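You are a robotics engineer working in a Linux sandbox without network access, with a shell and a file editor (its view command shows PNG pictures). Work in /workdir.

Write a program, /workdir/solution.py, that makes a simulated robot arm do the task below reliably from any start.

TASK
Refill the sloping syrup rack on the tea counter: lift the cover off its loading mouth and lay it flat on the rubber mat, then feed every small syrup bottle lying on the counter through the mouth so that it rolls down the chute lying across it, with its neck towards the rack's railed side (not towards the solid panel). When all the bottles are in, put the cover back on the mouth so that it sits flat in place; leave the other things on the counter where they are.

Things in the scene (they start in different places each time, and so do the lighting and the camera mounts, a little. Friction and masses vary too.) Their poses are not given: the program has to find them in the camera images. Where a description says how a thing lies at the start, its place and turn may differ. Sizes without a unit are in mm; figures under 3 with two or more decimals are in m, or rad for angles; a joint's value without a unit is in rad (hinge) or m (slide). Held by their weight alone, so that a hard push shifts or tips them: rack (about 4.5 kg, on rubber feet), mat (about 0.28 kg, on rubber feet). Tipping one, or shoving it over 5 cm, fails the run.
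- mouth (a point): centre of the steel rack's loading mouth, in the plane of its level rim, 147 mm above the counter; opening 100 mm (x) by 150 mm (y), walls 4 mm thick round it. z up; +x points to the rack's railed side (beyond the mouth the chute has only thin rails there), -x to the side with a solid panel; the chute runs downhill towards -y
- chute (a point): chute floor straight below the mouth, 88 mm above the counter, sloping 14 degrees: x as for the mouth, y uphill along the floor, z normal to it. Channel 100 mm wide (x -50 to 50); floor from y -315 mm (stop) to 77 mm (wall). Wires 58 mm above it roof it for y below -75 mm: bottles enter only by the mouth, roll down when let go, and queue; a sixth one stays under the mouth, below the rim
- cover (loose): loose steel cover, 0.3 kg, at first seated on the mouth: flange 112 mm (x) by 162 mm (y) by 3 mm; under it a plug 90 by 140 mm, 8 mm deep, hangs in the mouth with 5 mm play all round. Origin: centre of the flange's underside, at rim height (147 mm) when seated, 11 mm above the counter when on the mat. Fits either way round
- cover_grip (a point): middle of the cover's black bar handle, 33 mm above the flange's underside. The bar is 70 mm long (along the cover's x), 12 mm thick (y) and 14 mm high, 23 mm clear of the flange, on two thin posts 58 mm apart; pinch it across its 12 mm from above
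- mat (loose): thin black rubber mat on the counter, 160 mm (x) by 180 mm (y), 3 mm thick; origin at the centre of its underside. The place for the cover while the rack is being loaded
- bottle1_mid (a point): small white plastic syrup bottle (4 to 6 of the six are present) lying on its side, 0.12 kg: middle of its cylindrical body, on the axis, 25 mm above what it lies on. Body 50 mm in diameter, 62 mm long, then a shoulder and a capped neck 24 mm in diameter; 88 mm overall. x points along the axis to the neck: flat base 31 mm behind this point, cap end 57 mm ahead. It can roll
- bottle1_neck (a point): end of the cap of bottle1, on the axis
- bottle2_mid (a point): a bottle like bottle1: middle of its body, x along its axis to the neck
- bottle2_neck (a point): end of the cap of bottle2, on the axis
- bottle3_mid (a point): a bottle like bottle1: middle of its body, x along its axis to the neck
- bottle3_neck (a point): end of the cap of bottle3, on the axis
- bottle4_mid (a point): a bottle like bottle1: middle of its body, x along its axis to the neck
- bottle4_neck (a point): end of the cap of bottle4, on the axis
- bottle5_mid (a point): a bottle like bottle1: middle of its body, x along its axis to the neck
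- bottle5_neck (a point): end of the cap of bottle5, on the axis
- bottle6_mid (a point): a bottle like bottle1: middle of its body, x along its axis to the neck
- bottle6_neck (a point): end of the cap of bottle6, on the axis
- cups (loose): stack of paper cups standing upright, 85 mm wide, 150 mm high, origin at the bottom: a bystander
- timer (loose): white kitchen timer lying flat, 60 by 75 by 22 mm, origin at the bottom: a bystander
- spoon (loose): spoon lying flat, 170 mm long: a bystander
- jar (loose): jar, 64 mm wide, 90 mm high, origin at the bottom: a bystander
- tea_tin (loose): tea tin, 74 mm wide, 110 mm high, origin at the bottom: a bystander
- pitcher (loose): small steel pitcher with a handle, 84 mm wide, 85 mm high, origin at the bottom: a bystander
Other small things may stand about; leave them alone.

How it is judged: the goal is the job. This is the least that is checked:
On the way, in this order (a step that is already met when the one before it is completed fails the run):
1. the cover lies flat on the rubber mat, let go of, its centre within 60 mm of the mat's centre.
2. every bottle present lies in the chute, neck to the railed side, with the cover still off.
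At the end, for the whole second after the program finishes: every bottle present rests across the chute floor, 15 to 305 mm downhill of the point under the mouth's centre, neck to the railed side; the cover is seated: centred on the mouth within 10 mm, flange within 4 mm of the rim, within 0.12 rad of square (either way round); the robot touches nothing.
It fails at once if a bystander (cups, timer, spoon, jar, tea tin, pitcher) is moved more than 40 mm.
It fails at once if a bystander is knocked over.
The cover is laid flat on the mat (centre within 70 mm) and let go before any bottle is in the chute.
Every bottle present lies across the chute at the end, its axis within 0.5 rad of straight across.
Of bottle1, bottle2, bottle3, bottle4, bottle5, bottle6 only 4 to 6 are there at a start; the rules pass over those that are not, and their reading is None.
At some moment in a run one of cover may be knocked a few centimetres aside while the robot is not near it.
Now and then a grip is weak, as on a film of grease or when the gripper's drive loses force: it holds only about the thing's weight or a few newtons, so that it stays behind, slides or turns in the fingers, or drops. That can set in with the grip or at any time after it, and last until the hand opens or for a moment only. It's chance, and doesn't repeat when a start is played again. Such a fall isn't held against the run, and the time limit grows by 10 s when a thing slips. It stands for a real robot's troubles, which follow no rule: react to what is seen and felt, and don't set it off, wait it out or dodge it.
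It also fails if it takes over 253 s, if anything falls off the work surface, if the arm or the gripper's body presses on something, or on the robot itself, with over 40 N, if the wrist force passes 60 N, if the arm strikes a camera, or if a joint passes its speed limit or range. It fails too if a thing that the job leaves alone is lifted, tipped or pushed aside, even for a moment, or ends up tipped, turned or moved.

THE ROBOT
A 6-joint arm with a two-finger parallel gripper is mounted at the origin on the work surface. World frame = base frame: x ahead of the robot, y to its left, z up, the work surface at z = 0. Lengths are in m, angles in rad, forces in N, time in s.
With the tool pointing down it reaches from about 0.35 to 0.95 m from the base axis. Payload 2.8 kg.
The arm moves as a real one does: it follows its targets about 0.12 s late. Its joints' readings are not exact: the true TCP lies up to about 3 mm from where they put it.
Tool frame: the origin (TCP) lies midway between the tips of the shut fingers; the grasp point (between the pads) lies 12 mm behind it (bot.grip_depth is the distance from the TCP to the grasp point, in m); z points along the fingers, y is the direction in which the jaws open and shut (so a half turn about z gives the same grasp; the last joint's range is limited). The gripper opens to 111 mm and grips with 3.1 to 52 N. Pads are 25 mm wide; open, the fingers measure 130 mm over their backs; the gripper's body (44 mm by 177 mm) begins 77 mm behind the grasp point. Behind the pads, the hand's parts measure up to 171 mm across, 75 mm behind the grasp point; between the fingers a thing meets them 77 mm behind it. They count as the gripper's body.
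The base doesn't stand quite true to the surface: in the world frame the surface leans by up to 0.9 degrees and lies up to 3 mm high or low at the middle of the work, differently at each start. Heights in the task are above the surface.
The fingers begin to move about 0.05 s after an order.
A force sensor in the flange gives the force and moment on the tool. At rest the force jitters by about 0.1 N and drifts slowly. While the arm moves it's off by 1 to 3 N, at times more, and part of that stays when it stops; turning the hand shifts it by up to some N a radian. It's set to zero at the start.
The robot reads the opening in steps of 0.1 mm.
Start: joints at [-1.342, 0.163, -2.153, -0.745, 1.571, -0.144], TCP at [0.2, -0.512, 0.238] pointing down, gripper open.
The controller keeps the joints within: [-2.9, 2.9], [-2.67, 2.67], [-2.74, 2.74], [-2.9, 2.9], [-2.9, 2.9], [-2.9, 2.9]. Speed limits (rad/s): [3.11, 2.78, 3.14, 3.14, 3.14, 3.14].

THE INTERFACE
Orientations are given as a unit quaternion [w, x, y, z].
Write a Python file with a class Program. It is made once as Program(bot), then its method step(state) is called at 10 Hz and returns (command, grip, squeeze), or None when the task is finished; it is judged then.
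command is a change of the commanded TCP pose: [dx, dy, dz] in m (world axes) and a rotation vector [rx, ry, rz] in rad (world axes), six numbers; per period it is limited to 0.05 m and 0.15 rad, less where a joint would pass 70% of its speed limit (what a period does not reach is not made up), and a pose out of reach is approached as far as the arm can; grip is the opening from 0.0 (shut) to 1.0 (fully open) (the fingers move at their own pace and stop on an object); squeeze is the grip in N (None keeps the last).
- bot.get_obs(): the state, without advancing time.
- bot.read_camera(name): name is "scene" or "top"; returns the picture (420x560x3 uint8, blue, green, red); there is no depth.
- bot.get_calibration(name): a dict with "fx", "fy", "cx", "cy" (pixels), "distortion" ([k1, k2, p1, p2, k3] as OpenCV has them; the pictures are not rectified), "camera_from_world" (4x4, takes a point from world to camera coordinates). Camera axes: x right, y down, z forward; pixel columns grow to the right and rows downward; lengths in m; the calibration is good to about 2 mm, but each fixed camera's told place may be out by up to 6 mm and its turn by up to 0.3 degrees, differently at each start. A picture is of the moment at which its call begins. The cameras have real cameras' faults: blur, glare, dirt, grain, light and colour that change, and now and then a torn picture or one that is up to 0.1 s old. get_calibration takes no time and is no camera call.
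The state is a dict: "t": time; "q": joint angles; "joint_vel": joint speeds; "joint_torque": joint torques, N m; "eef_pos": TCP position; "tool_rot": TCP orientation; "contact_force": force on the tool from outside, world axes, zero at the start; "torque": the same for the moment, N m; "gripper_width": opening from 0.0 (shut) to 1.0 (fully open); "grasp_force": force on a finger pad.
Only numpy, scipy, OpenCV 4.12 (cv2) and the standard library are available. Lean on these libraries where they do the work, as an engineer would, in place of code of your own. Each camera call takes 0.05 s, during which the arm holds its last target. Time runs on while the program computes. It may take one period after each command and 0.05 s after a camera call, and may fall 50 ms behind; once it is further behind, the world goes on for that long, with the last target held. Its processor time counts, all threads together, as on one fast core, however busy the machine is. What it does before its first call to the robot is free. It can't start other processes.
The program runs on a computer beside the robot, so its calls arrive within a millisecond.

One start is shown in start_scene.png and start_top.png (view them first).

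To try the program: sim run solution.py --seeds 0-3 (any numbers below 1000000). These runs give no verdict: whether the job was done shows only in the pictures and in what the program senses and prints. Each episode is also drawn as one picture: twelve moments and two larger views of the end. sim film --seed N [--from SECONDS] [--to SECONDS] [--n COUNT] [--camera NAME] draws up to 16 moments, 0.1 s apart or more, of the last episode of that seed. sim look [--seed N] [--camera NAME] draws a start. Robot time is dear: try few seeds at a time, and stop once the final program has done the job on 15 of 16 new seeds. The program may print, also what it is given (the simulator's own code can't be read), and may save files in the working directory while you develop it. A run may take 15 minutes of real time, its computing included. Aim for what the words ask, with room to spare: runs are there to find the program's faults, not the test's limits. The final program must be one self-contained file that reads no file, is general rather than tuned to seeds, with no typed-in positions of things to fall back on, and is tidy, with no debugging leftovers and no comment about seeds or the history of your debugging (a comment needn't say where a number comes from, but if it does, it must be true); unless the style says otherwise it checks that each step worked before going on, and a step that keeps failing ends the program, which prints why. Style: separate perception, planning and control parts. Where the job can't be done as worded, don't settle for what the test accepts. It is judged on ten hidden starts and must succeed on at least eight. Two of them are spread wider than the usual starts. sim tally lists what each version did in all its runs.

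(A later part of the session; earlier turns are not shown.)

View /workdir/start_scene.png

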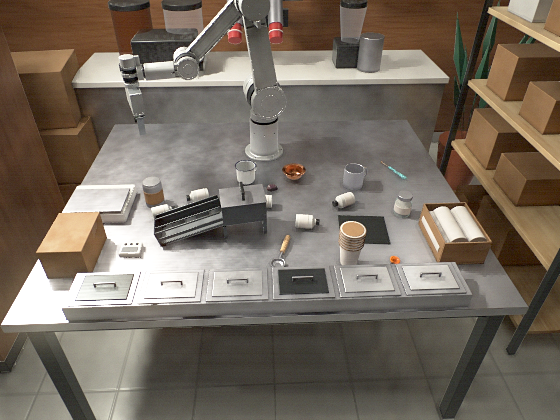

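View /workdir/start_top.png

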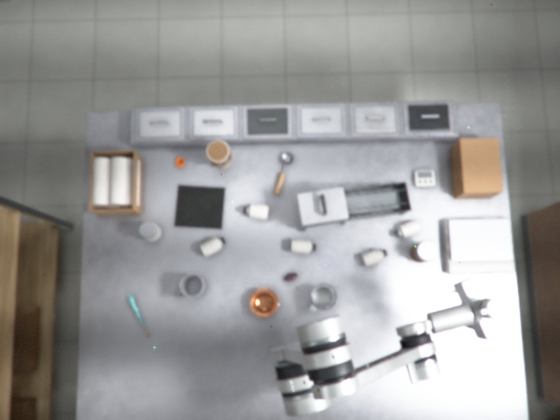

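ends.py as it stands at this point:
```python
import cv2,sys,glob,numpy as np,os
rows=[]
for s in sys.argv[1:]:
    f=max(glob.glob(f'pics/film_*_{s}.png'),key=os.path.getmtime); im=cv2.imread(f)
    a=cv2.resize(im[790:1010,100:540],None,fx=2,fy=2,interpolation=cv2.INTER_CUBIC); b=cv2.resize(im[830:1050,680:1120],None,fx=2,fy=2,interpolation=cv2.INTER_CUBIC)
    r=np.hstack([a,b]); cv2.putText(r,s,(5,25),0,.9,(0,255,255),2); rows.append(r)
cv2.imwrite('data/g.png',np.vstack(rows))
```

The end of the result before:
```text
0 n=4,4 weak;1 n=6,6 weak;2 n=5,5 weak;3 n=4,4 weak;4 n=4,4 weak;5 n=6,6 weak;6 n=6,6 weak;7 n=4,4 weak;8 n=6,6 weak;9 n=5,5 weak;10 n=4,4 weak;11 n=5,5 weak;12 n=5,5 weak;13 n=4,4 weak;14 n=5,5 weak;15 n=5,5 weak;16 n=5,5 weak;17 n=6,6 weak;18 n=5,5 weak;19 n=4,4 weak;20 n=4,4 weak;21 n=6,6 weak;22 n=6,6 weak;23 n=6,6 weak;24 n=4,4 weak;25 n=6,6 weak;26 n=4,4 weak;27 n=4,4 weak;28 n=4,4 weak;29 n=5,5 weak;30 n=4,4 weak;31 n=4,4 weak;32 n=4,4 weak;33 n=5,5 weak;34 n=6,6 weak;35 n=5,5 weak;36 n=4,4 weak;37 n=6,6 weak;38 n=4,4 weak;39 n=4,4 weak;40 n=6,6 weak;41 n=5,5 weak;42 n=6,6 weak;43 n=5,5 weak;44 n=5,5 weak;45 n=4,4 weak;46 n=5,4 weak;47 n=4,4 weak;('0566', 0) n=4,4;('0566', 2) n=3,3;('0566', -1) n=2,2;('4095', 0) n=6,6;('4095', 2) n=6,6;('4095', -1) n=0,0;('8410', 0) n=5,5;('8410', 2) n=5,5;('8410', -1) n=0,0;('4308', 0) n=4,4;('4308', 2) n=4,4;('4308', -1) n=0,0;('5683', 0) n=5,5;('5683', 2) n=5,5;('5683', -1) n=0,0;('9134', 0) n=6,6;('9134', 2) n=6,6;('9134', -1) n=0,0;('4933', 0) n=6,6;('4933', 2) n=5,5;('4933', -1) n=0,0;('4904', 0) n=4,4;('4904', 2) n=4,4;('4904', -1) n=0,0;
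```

```bash
cd /workdir && md5sum solution.py; sim run solution.py --seeds 600-603; python ends.py 600 601 602 603; sim tally | tail -1
```

View /workdir/data/g.png

```text
87fc8a688790c23ec1f2141fab1307e7  solution.py
seed 600: ran (178.99 s, 15.84 s of it while the program computed)
  peaks (forces smoothed over 0.04 s; joint_speed as a share of its limit): {'wrist_N': 27.75, 'joint_speed': 0.56}
  printed:
      3.9 s  found the rack, the mat and 5 bottles
     34.3 s  the mouth is 9 mm from where it was seen
     37.2 s  the cover lies on the mat
     58.2 s  1 in the chute, 4 on the counter
     58.2 s  the cover has been knocked aside
     78.5 s  the cover lies on the mat
     78.5 s  1 in the chute, 4 on the counter
     95.6 s  2 in the chute, 3 on the counter
    111.9 s  3 in the chute, 2 on the counter
    130.7 s  4 in the chute, 1 on the counter
    153.3 s  5 in the chute, 0 on the counter
    176.4 s  done: 5 bottles are in the rack and the cover is seated
seed 601: ran (181.62 s, 17.27 s of it while the program computed)
  peaks (forces smoothed over 0.04 s; joint_speed as a share of its limit): {'wrist_N': 38.91, 'joint_speed': 0.59}
  printed:
      4.1 s  found the rack, the mat and 5 bottles
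     35.6 s  the mouth is 5 mm from where it was seen
     57.8 s  the cover lies on the mat
     77.8 s  1 in the chute, 4 on the counter
     95.0 s  2 in the chute, 3 on the counter
    112.1 s  3 in the chute, 2 on the counter
    131.7 s  4 in the chute, 1 on the counter
    156.4 s  5 in the chute, 0 on the counter
    179.3 s  done: 5 bottles are in the rack and the cover is seated
seed 602: ran (169.43 s, 11.38 s of it while the program computed)
  peaks (forces smoothed over 0.04 s; joint_speed as a share of its limit): {'wrist_N': 24.6, 'joint_speed': 0.56}
  printed:
      3.7 s  found the rack, the mat and 6 bottles
     34.9 s  the mouth is 7 mm from where it was seen
     37.9 s  the cover lies on the mat
     57.4 s  1 in the chute, 5 on the counter
     74.7 s  2 in the chute, 4 on the counter
     92.8 s  3 in the chute, 3 on the counter
    109.0 s  4 in the chute, 2 on the counter
    125.6 s  5 in the chute, 1 on the counter
    141.7 s  6 in the chute, 0 on the counter
    166.7 s  done: 6 bottles are in the rack and the cover is seated
seed 603: ran (157.48 s, 11.18 s of it while the program computed)
  peaks (forces smoothed over 0.04 s; joint_speed as a share of its limit): {'wrist_N': 35.61, 'joint_speed': 0.56}
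  printed:
      3.7 s  found the rack, the mat and 5 bottles
     36.2 s  the mouth is 9 mm from where it was seen
     39.1 s  the cover lies on the mat
     58.1 s  1 in the chute, 4 on the counter
     76.1 s  2 in the chute, 3 on the counter
     94.4 s  3 in the chute, 2 on the counter
    110.5 s  4 in the chute, 1 on the counter
    133.2 s  5 in the chute, 0 on the counter
    155.1 s  done: 5 bottles are in the rack and the cover is seated
seed 600 drawn, picture: /workdir/pics/film_85_600.png
seed 601 drawn, picture: /workdir/pics/film_85_601.png
seed 602 drawn, picture: /workdir/pics/film_85_602.png
seed 603 drawn, picture: /workdir/pics/film_85_603.png
4 run
version 16, solution.py as it stands: 4 runs, on seeds 600-603; peak wrist force 39 N, highest fall 2 mm, largest shift of a thing to be left alone 0 mm
```

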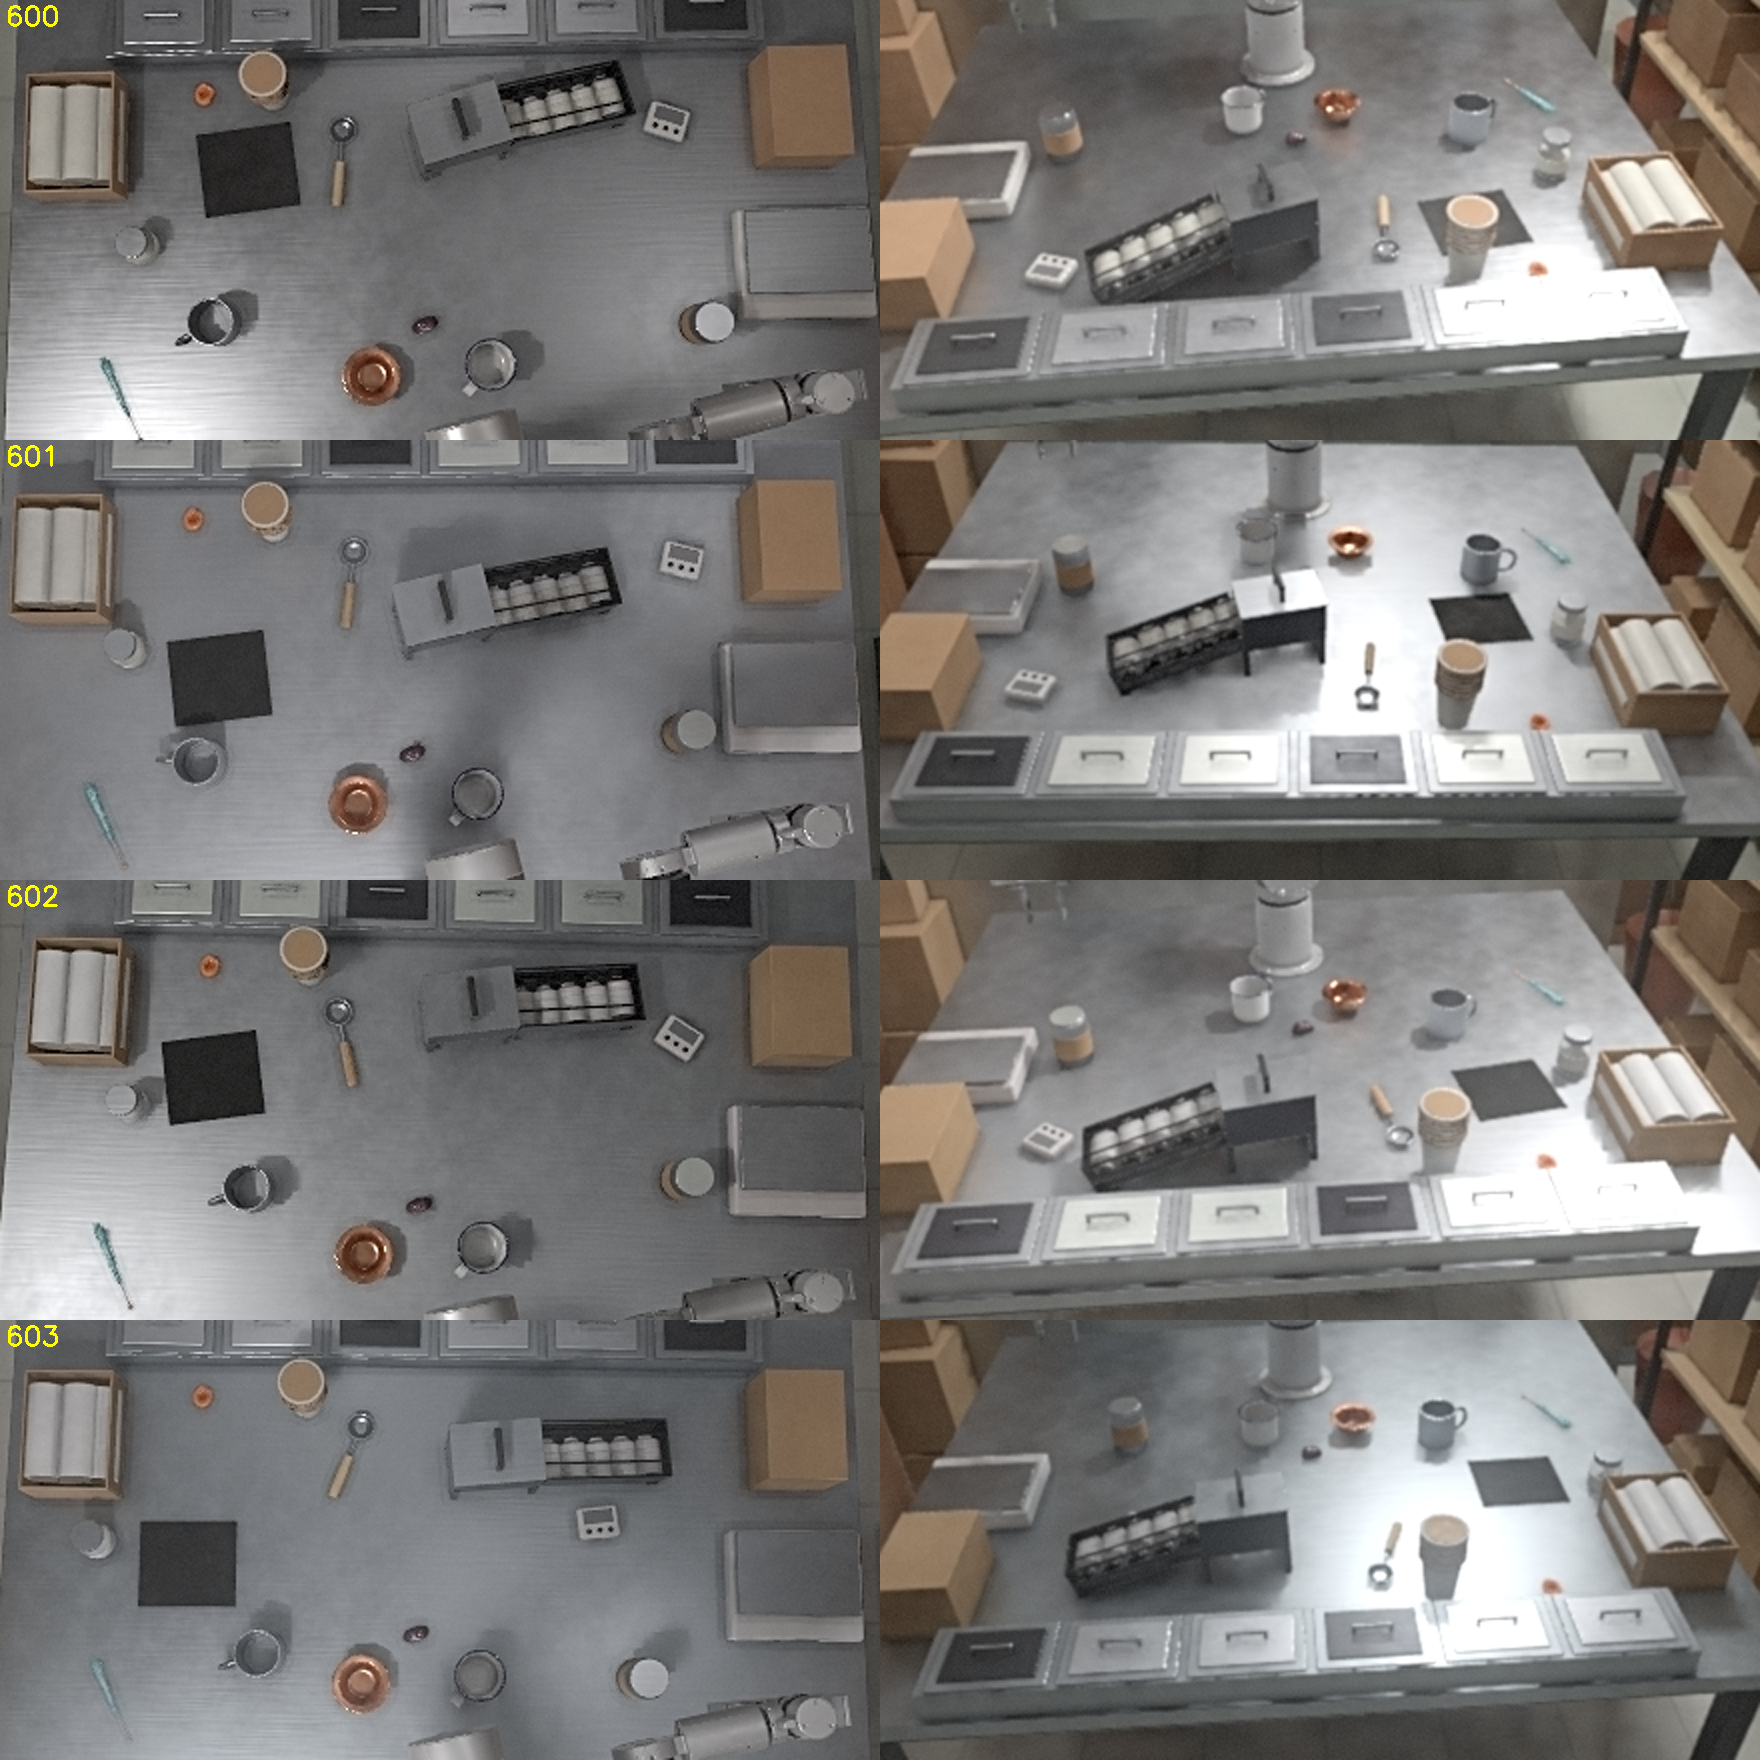

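```bash
cd /workdir && sim run solution.py --seeds 604-607 | grep -v "in the chute,\|drawn"; python ends.py 604 605 606 607; sim tally | tail -1
```

View /workdir/data/g.png

```text
seed 604: ran (193.07 s, 12.87 s of it while the program computed)
  peaks (forces smoothed over 0.04 s; joint_speed as a share of its limit): {'wrist_N': 22.72, 'joint_speed': 0.58}
  printed:
      4.2 s  found the rack, the mat and 6 bottles
     35.4 s  the mouth is 5 mm from where it was seen
     38.2 s  the cover lies on the mat
     57.1 s  the cover has been knocked aside
     76.4 s  the cover lies on the mat
    190.7 s  done: 6 bottles are in the rack and the cover is seated
seed 605: ran (181.84 s, 10.64 s of it while the program computed)
  peaks (forces smoothed over 0.04 s; joint_speed as a share of its limit): {'wrist_N': 28.5, 'joint_speed': 0.49}
  printed:
      4.0 s  found the rack, the mat and 6 bottles
     35.7 s  the mouth is 5 mm from where it was seen
     38.6 s  the cover lies on the mat
     99.4 s  the bottle slipped
    100.0 s  laying the bottle back
    179.3 s  done: 6 bottles are in the rack and the cover is seated
seed 606: ran (176.12 s, 14.47 s of it while the program computed)
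  peaks (forces smoothed over 0.04 s; joint_speed as a share of its limit): {'wrist_N': 23.74, 'joint_speed': 0.67}
  printed:
      4.0 s  found the rack, the mat and 5 bottles
     35.8 s  the mouth is 4 mm from where it was seen
     57.1 s  the cover lies on the mat
    173.4 s  done: 5 bottles are in the rack and the cover is seated
seed 607: ran (139.05 s, 13.55 s of it while the program computed)
  peaks (forces smoothed over 0.04 s; joint_speed as a share of its limit): {'wrist_N': 21.86, 'joint_speed': 0.57}
  printed:
      4.5 s  found the rack, the mat and 4 bottles
     35.4 s  the mouth is 9 mm from where it was seen
     38.1 s  the cover lies on the mat
    136.2 s  done: 4 bottles are in the rack and the cover is seated
4 run
version 16, solution.py as it stands: 8 runs, on seeds 600-607; peak wrist force 39 N, highest fall 2 mm, largest shift of a thing to be left alone 0 mm
```

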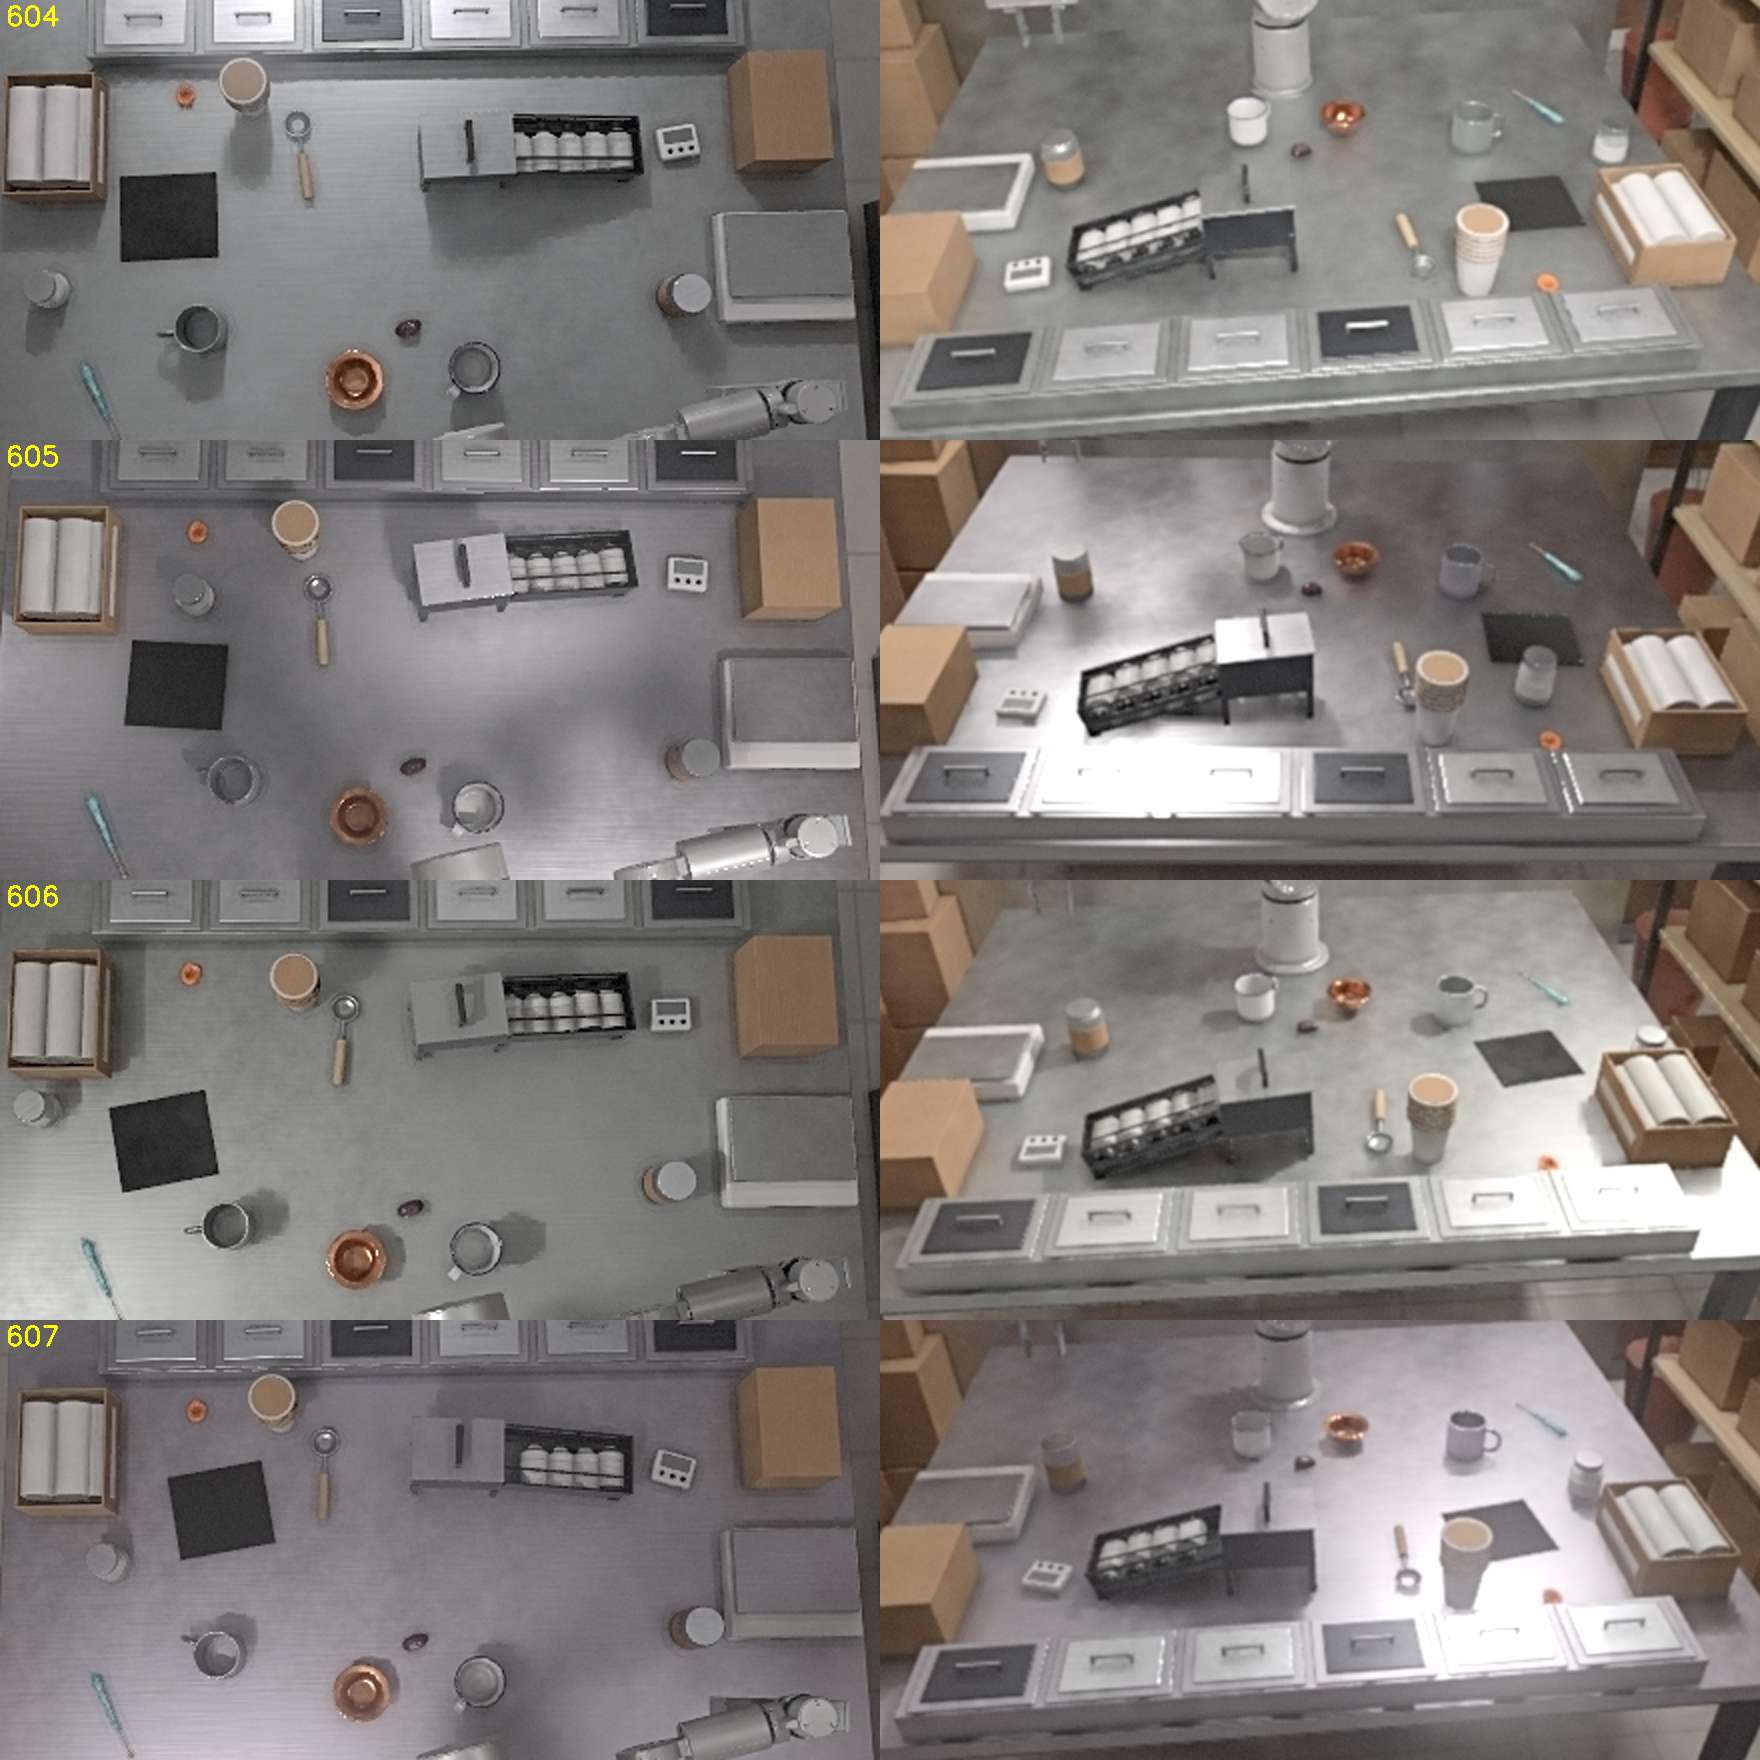

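```bash
cd /workdir && sim run solution.py --seeds 608-611 | grep -v "in the chute,\|drawn"; python ends.py 608 609 610 611; sim tally | tail -1
```

View /workdir/data/g.png

```text
seed 608: ran (146.06 s, 14.86 s of it while the program computed)
  peaks (forces smoothed over 0.04 s; joint_speed as a share of its limit): {'wrist_N': 22.86, 'joint_speed': 0.53}
  printed:
      2.8 s  found the rack, the mat and 4 bottles
     34.6 s  the mouth is 2 mm from where it was seen
     37.3 s  the cover lies on the mat
    143.2 s  done: 4 bottles are in the rack and the cover is seated
seed 609: ran (178.85 s, 16.5 s of it while the program computed)
  peaks (forces smoothed over 0.04 s; joint_speed as a share of its limit): {'wrist_N': 27.94, 'joint_speed': 0.61}
  printed:
      5.5 s  found the rack, the mat and 5 bottles
     35.7 s  the mouth is 6 mm from where it was seen
     57.1 s  the cover lies on the mat
    176.2 s  done: 5 bottles are in the rack and the cover is seated
seed 610: ran (159.19 s, 13.99 s of it while the program computed)
  peaks (forces smoothed over 0.04 s; joint_speed as a share of its limit): {'wrist_N': 26.57, 'joint_speed': 0.57}
  printed:
      4.7 s  found the rack, the mat and 5 bottles
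     35.7 s  the mouth is 3 mm from where it was seen
     38.6 s  the cover lies on the mat
    156.9 s  done: 5 bottles are in the rack and the cover is seated
seed 611: ran (181.66 s, 18.06 s of it while the program computed)
  peaks (forces smoothed over 0.04 s; joint_speed as a share of its limit): {'wrist_N': 30.91, 'joint_speed': 0.51}
  printed:
      4.1 s  found the rack, the mat and 4 bottles
     34.9 s  the mouth is 4 mm from where it was seen
     56.8 s  the cover lies on the mat
    152.8 s  the cover was not gripped or stayed behind
    157.3 s  the cover is not seated yet
    179.3 s  done: 4 bottles are in the rack and the cover is seated
4 run
version 16, solution.py as it stands: 12 runs, on seeds 600-611; peak wrist force 39 N, highest fall 2 mm, largest shift of a thing to be left alone 0 mm
```

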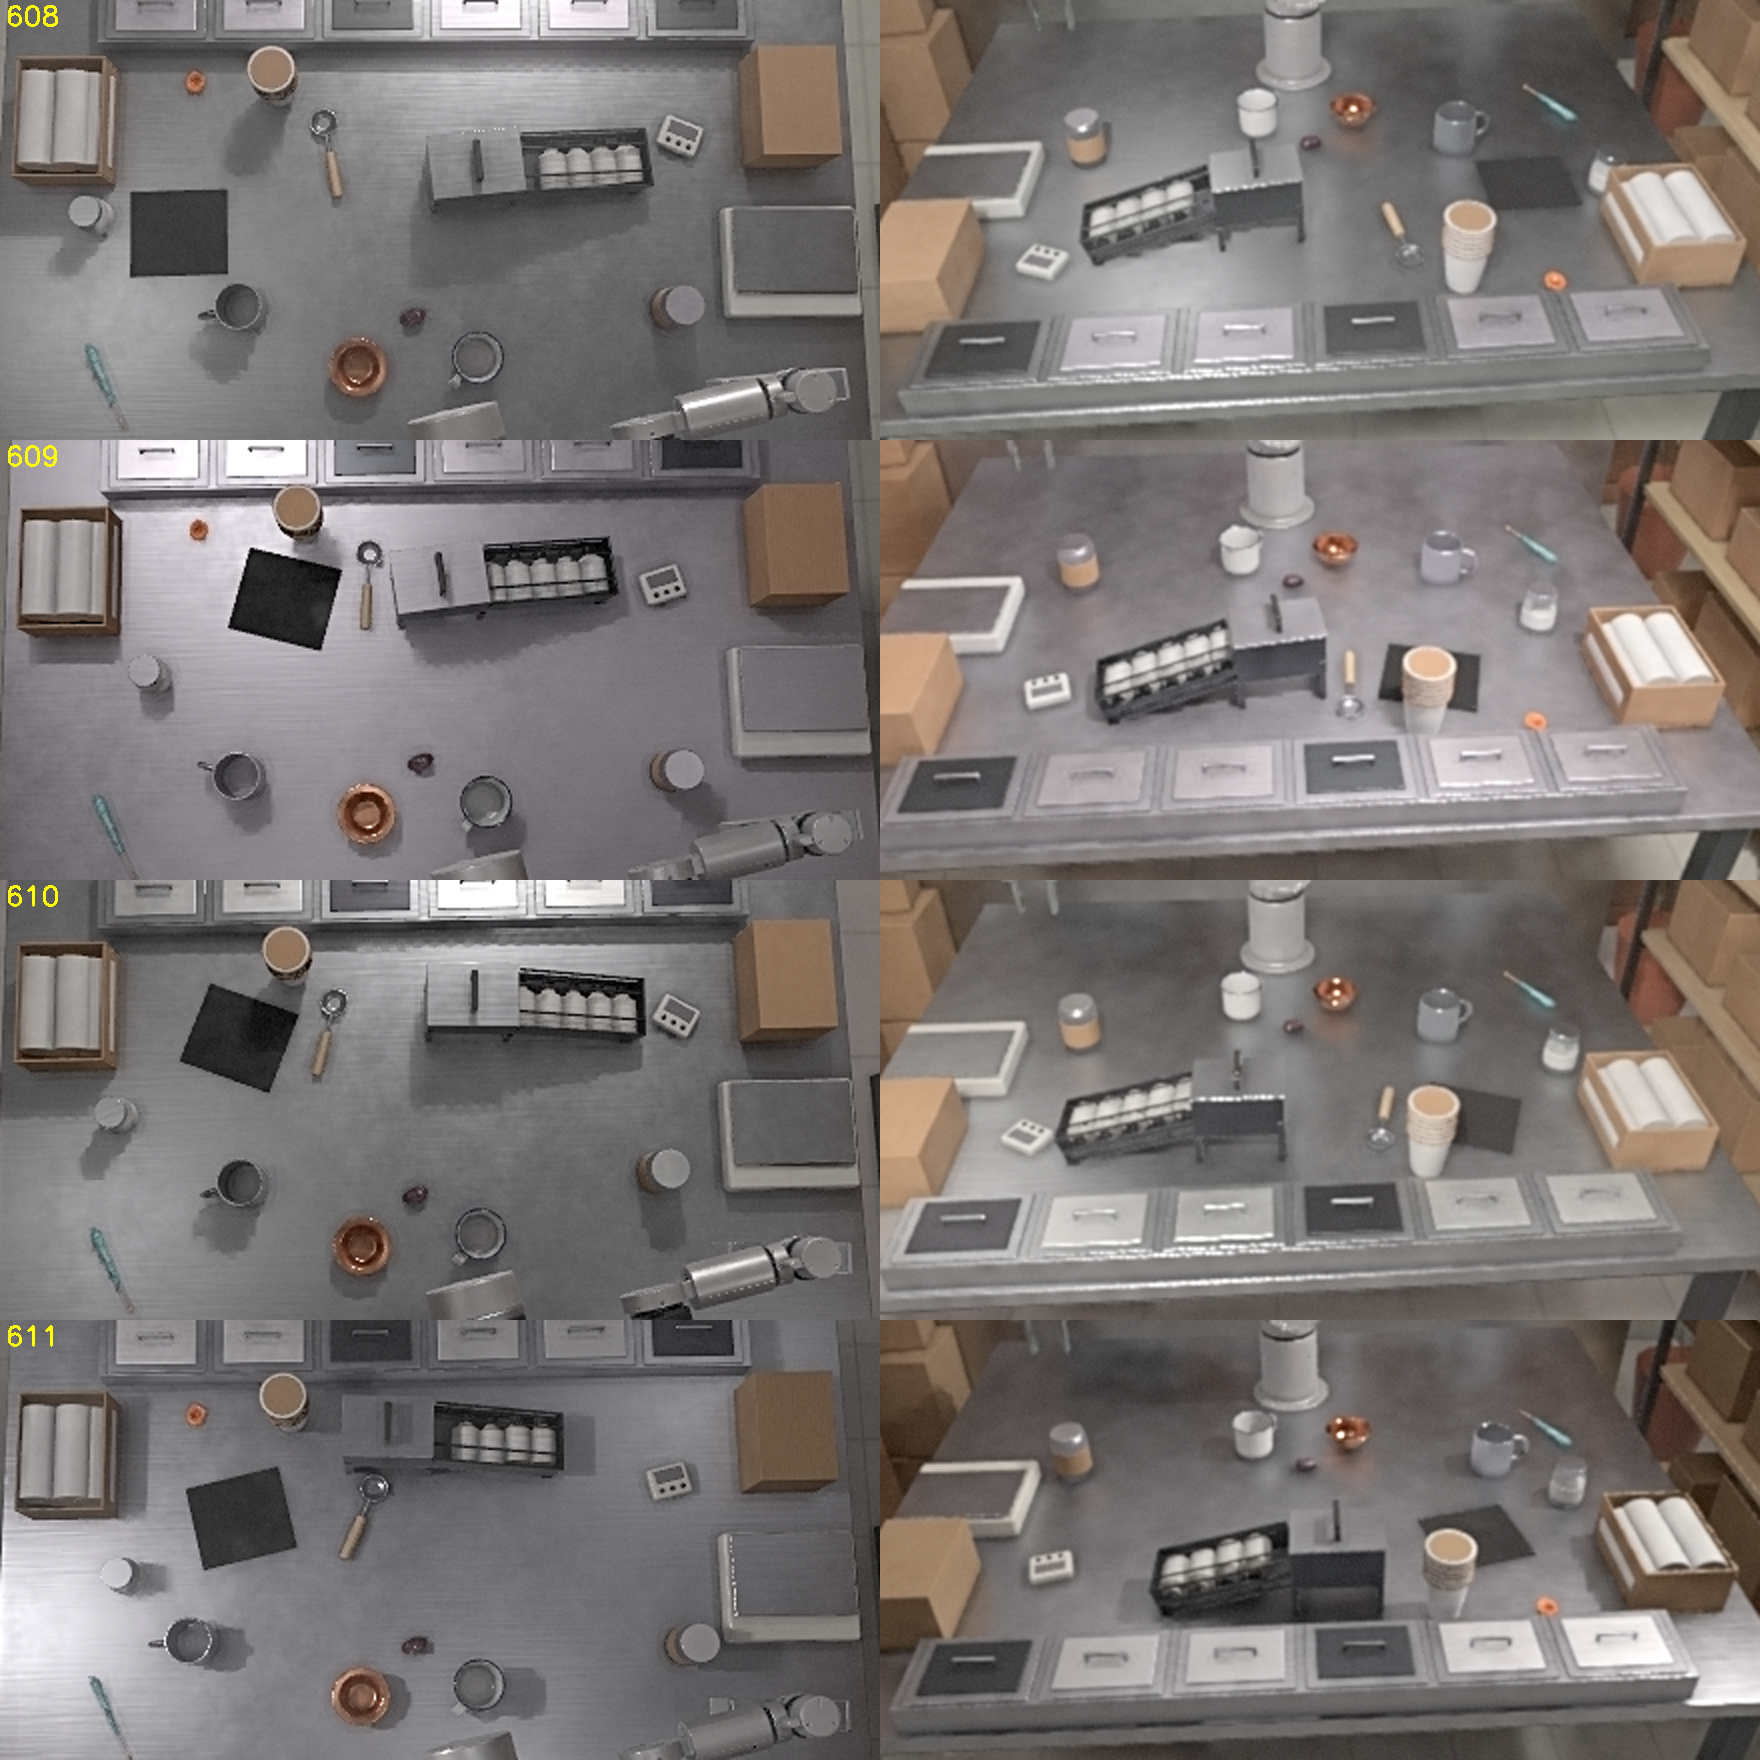

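```bash
cd /workdir && sim run solution.py --seeds 612-615 | grep -v "in the chute,\|drawn"; python ends.py 612 613 614 615; sim tally | tail -1
```

View /workdir/data/g.png

```text
seed 612: ran (216.46 s, 16.81 s of it while the program computed)
  peaks (forces smoothed over 0.04 s; joint_speed as a share of its limit): {'wrist_N': 23.37, 'joint_speed': 0.64}
  printed:
      3.0 s  found the rack, the mat and 6 bottles
     34.5 s  the mouth is 1 mm from where it was seen
     37.3 s  the cover lies on the mat
     58.5 s  the cover has been knocked aside
     77.7 s  the cover lies on the mat
    153.1 s  moving a bottle to where the hand has room
    214.3 s  done: 6 bottles are in the rack and the cover is seated
seed 613: ran (143.0 s, 27.35 s of it while the program computed)
  peaks (forces smoothed over 0.04 s; joint_speed as a share of its limit): {'wrist_N': 26.45, 'joint_speed': 0.64}
  printed:
      2.6 s  found the rack, the mat and 4 bottles
     33.0 s  the mouth is 3 mm from where it was seen
     35.7 s  the cover lies on the mat
     49.0 s  the bottle in the hand is the wrong way round
     49.0 s  laying the bottle back
    138.8 s  giving up: a bottle is neither in the chute nor to be seen on the counter
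seed 614: ran (192.3 s, 13.9 s of it while the program computed)
  peaks (forces smoothed over 0.04 s; joint_speed as a share of its limit): {'wrist_N': 23.83, 'joint_speed': 0.57}
  printed:
      4.5 s  found the rack, the mat and 6 bottles
     37.0 s  the mouth is 5 mm from where it was seen
     39.6 s  the cover lies on the mat
     59.0 s  the cover has been knocked aside
     78.8 s  the cover lies on the mat
    189.5 s  done: 6 bottles are in the rack and the cover is seated
seed 615: ran (177.32 s, 13.57 s of it while the program computed)
  peaks (forces smoothed over 0.04 s; joint_speed as a share of its limit): {'wrist_N': 30.02, 'joint_speed': 0.54}
  printed:
      4.0 s  found the rack, the mat and 5 bottles
     35.4 s  the mouth is 3 mm from where it was seen
     56.9 s  the cover lies on the mat
    175.0 s  done: 5 bottles are in the rack and the cover is seated
4 run
version 16, solution.py as it stands: 16 runs, on seeds 600-615; peak wrist force 39 N, highest fall 2 mm, largest shift of a thing to be left alone 0 mm
```

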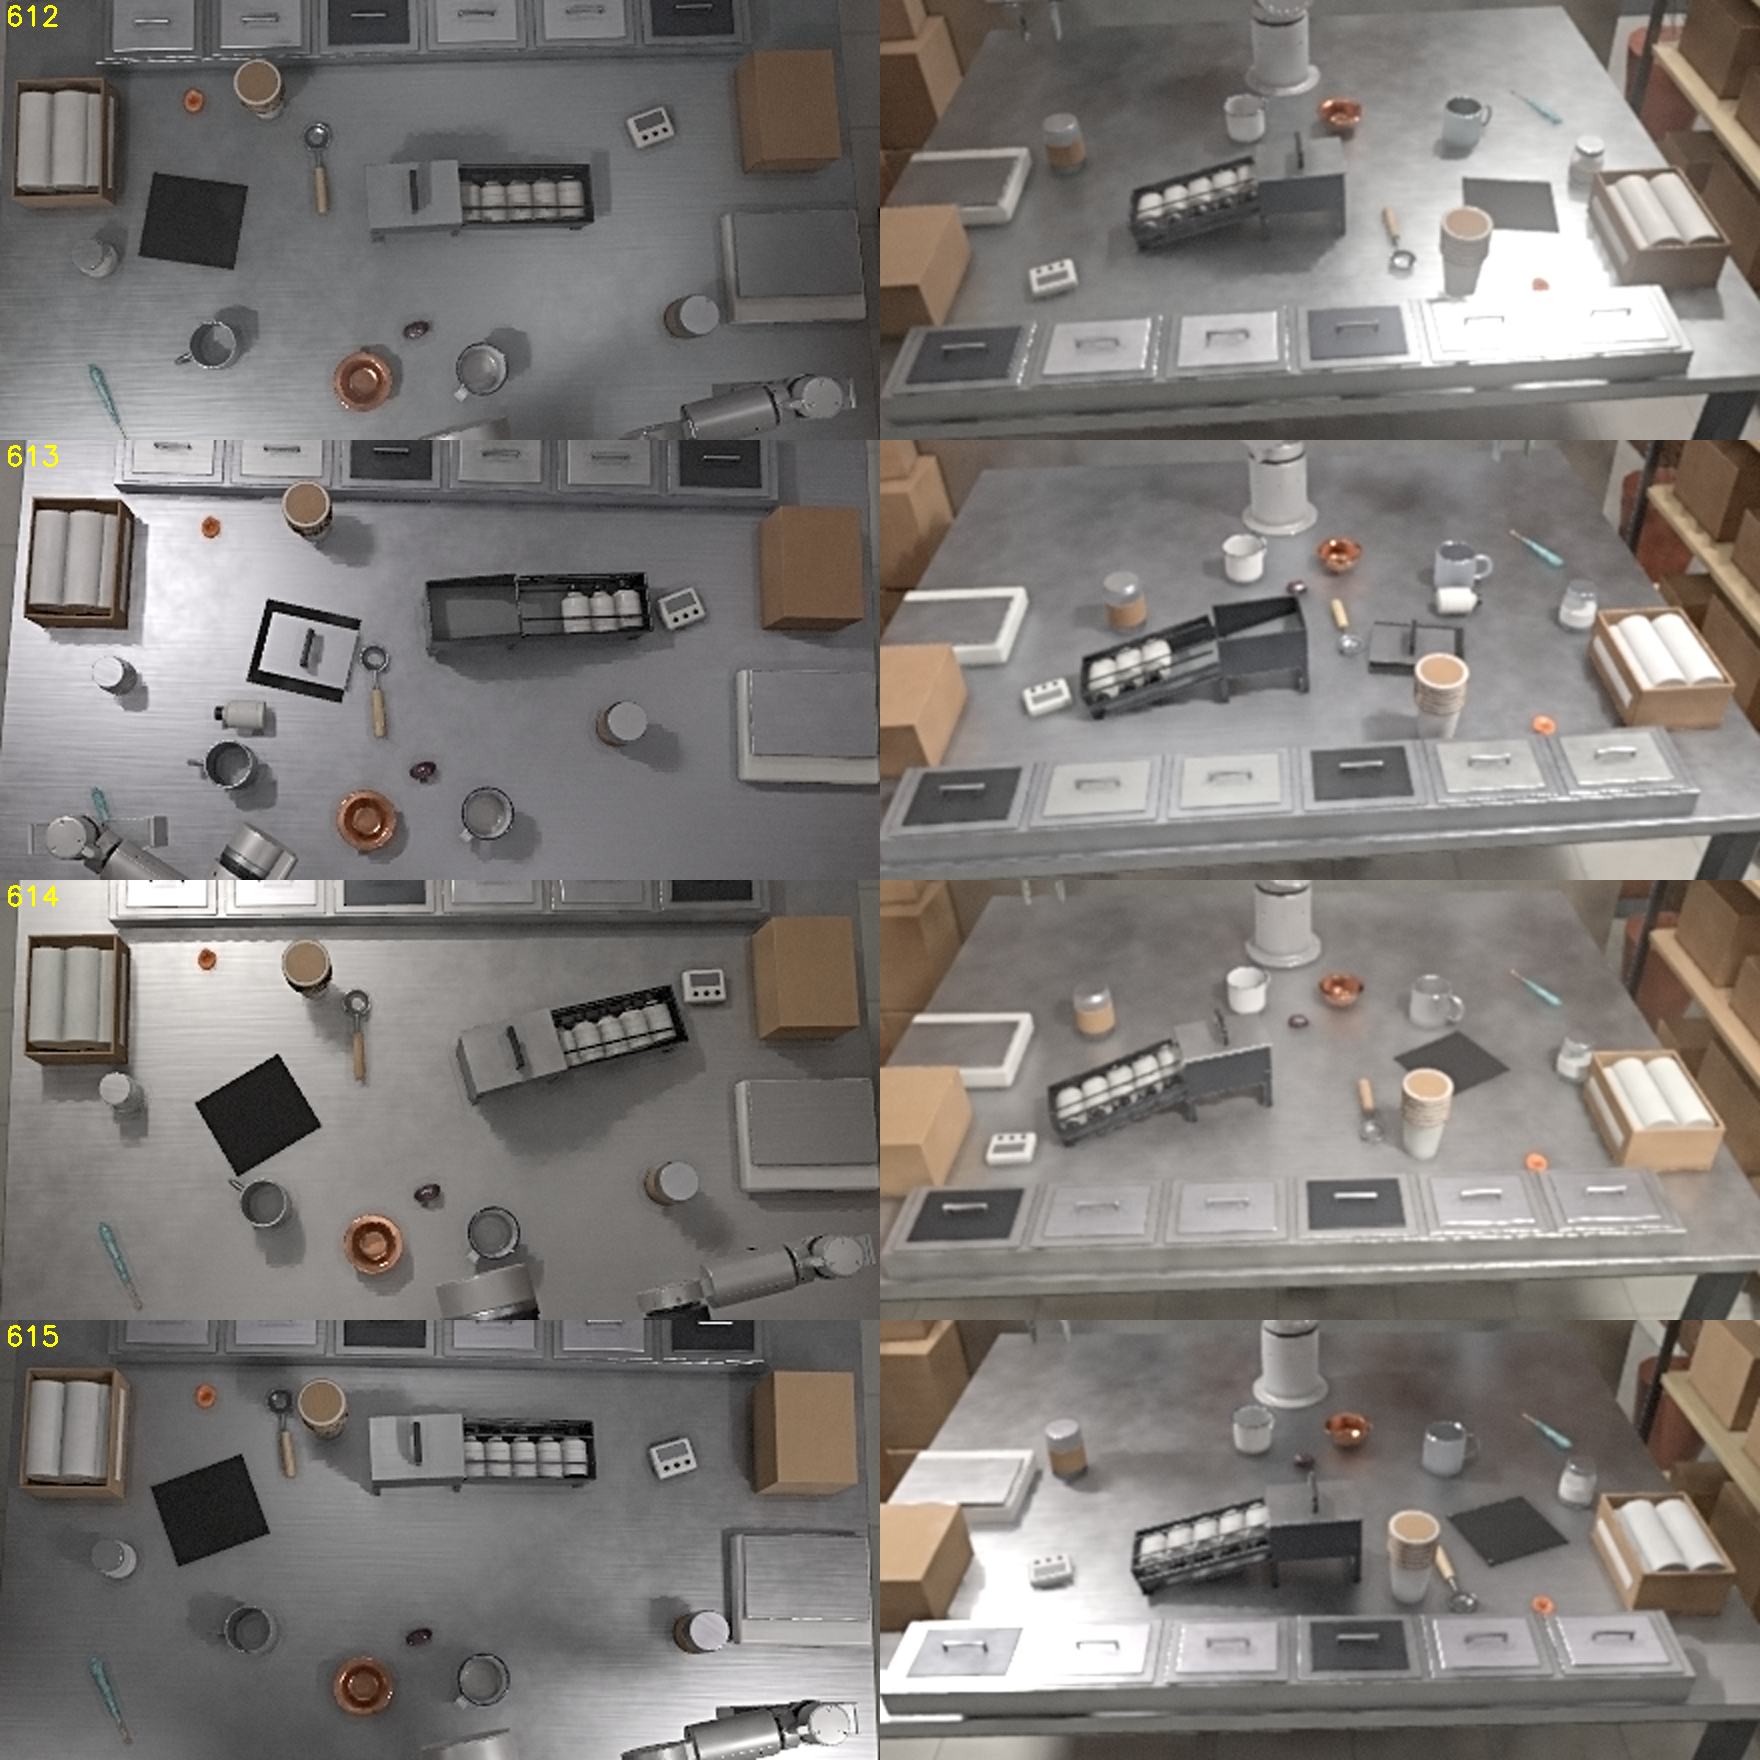

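```bash
cd /workdir && sim film --seed 613 --from 48.8 --to 49 --n 1 --camera scene; sim look --seed 613 --camera top; python - <<'E'
import cv2,glob,os,numpy as np
a=cv2.imread(max(glob.glob('pics/part_*_613.png'),key=os.path.getmtime)); b=cv2.imread(max(glob.glob('pics/look_*.png'),key=os.path.getmtime)); print(a.shape,b.shape)
h,w=a.shape[:2]; a=a[:,:min(w,int(h*4/3))]; h,w=a.shape[:2]
a=cv2.resize(a[int(.3*h):int(.7*h),int(.3*w):int(.7*w)],(800,600),interpolation=cv2.INTER_CUBIC); b=cv2.resize(b[160:340,140:380],(800,600),interpolation=cv2.INTER_CUBIC)
cv2.imwrite('data/g.png',np.hstack([a,b]))
E
md5sum solution.py; grep -n -i "seed\|debug\|open(\|pickle\|print(" solution.py; wc -l solution.py
```

View /workdir/data/g.png

```text
picture: /workdir/pics/part_6_613.png
picture: /workdir/pics/look_4.png
(450, 1200, 3) (420, 560, 3)
87fc8a688790c23ec1f2141fab1307e7  solution.py
1263:        print(f"{self.arm.state['t']:5.1f} s  {text}")
1684 solution.py
```

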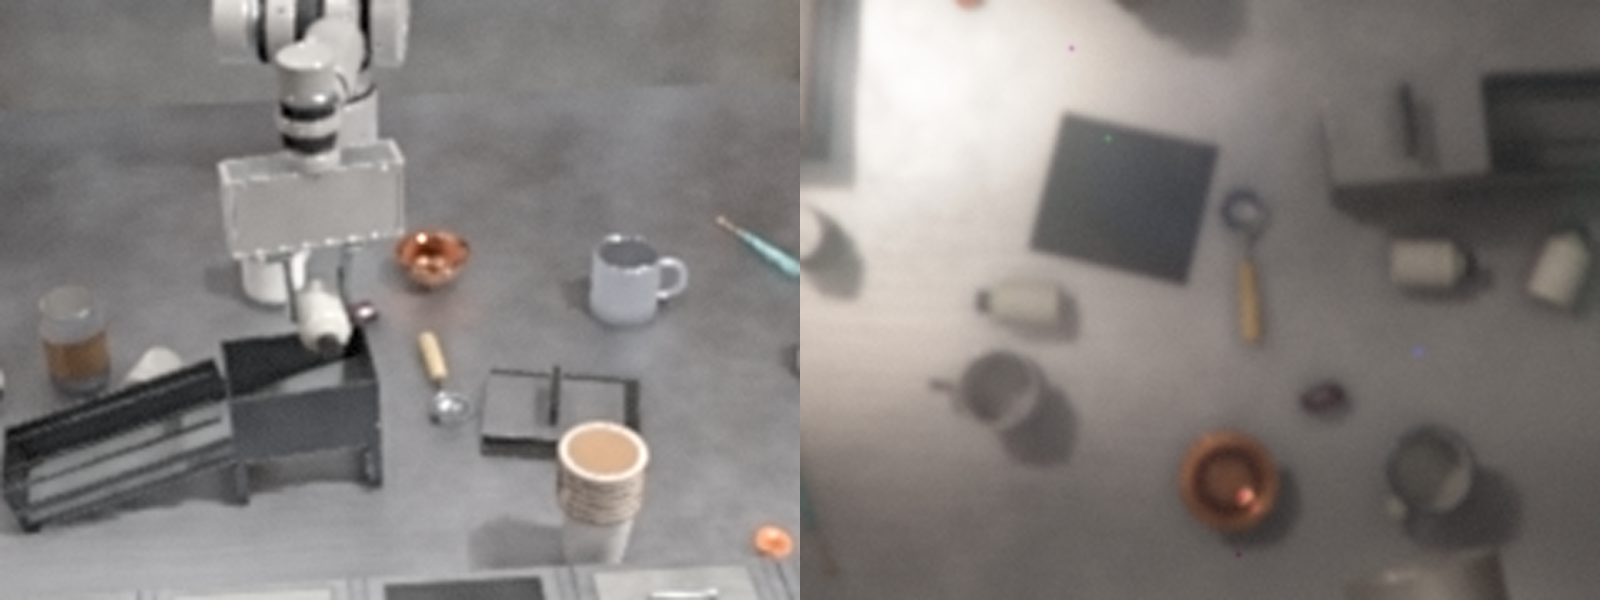

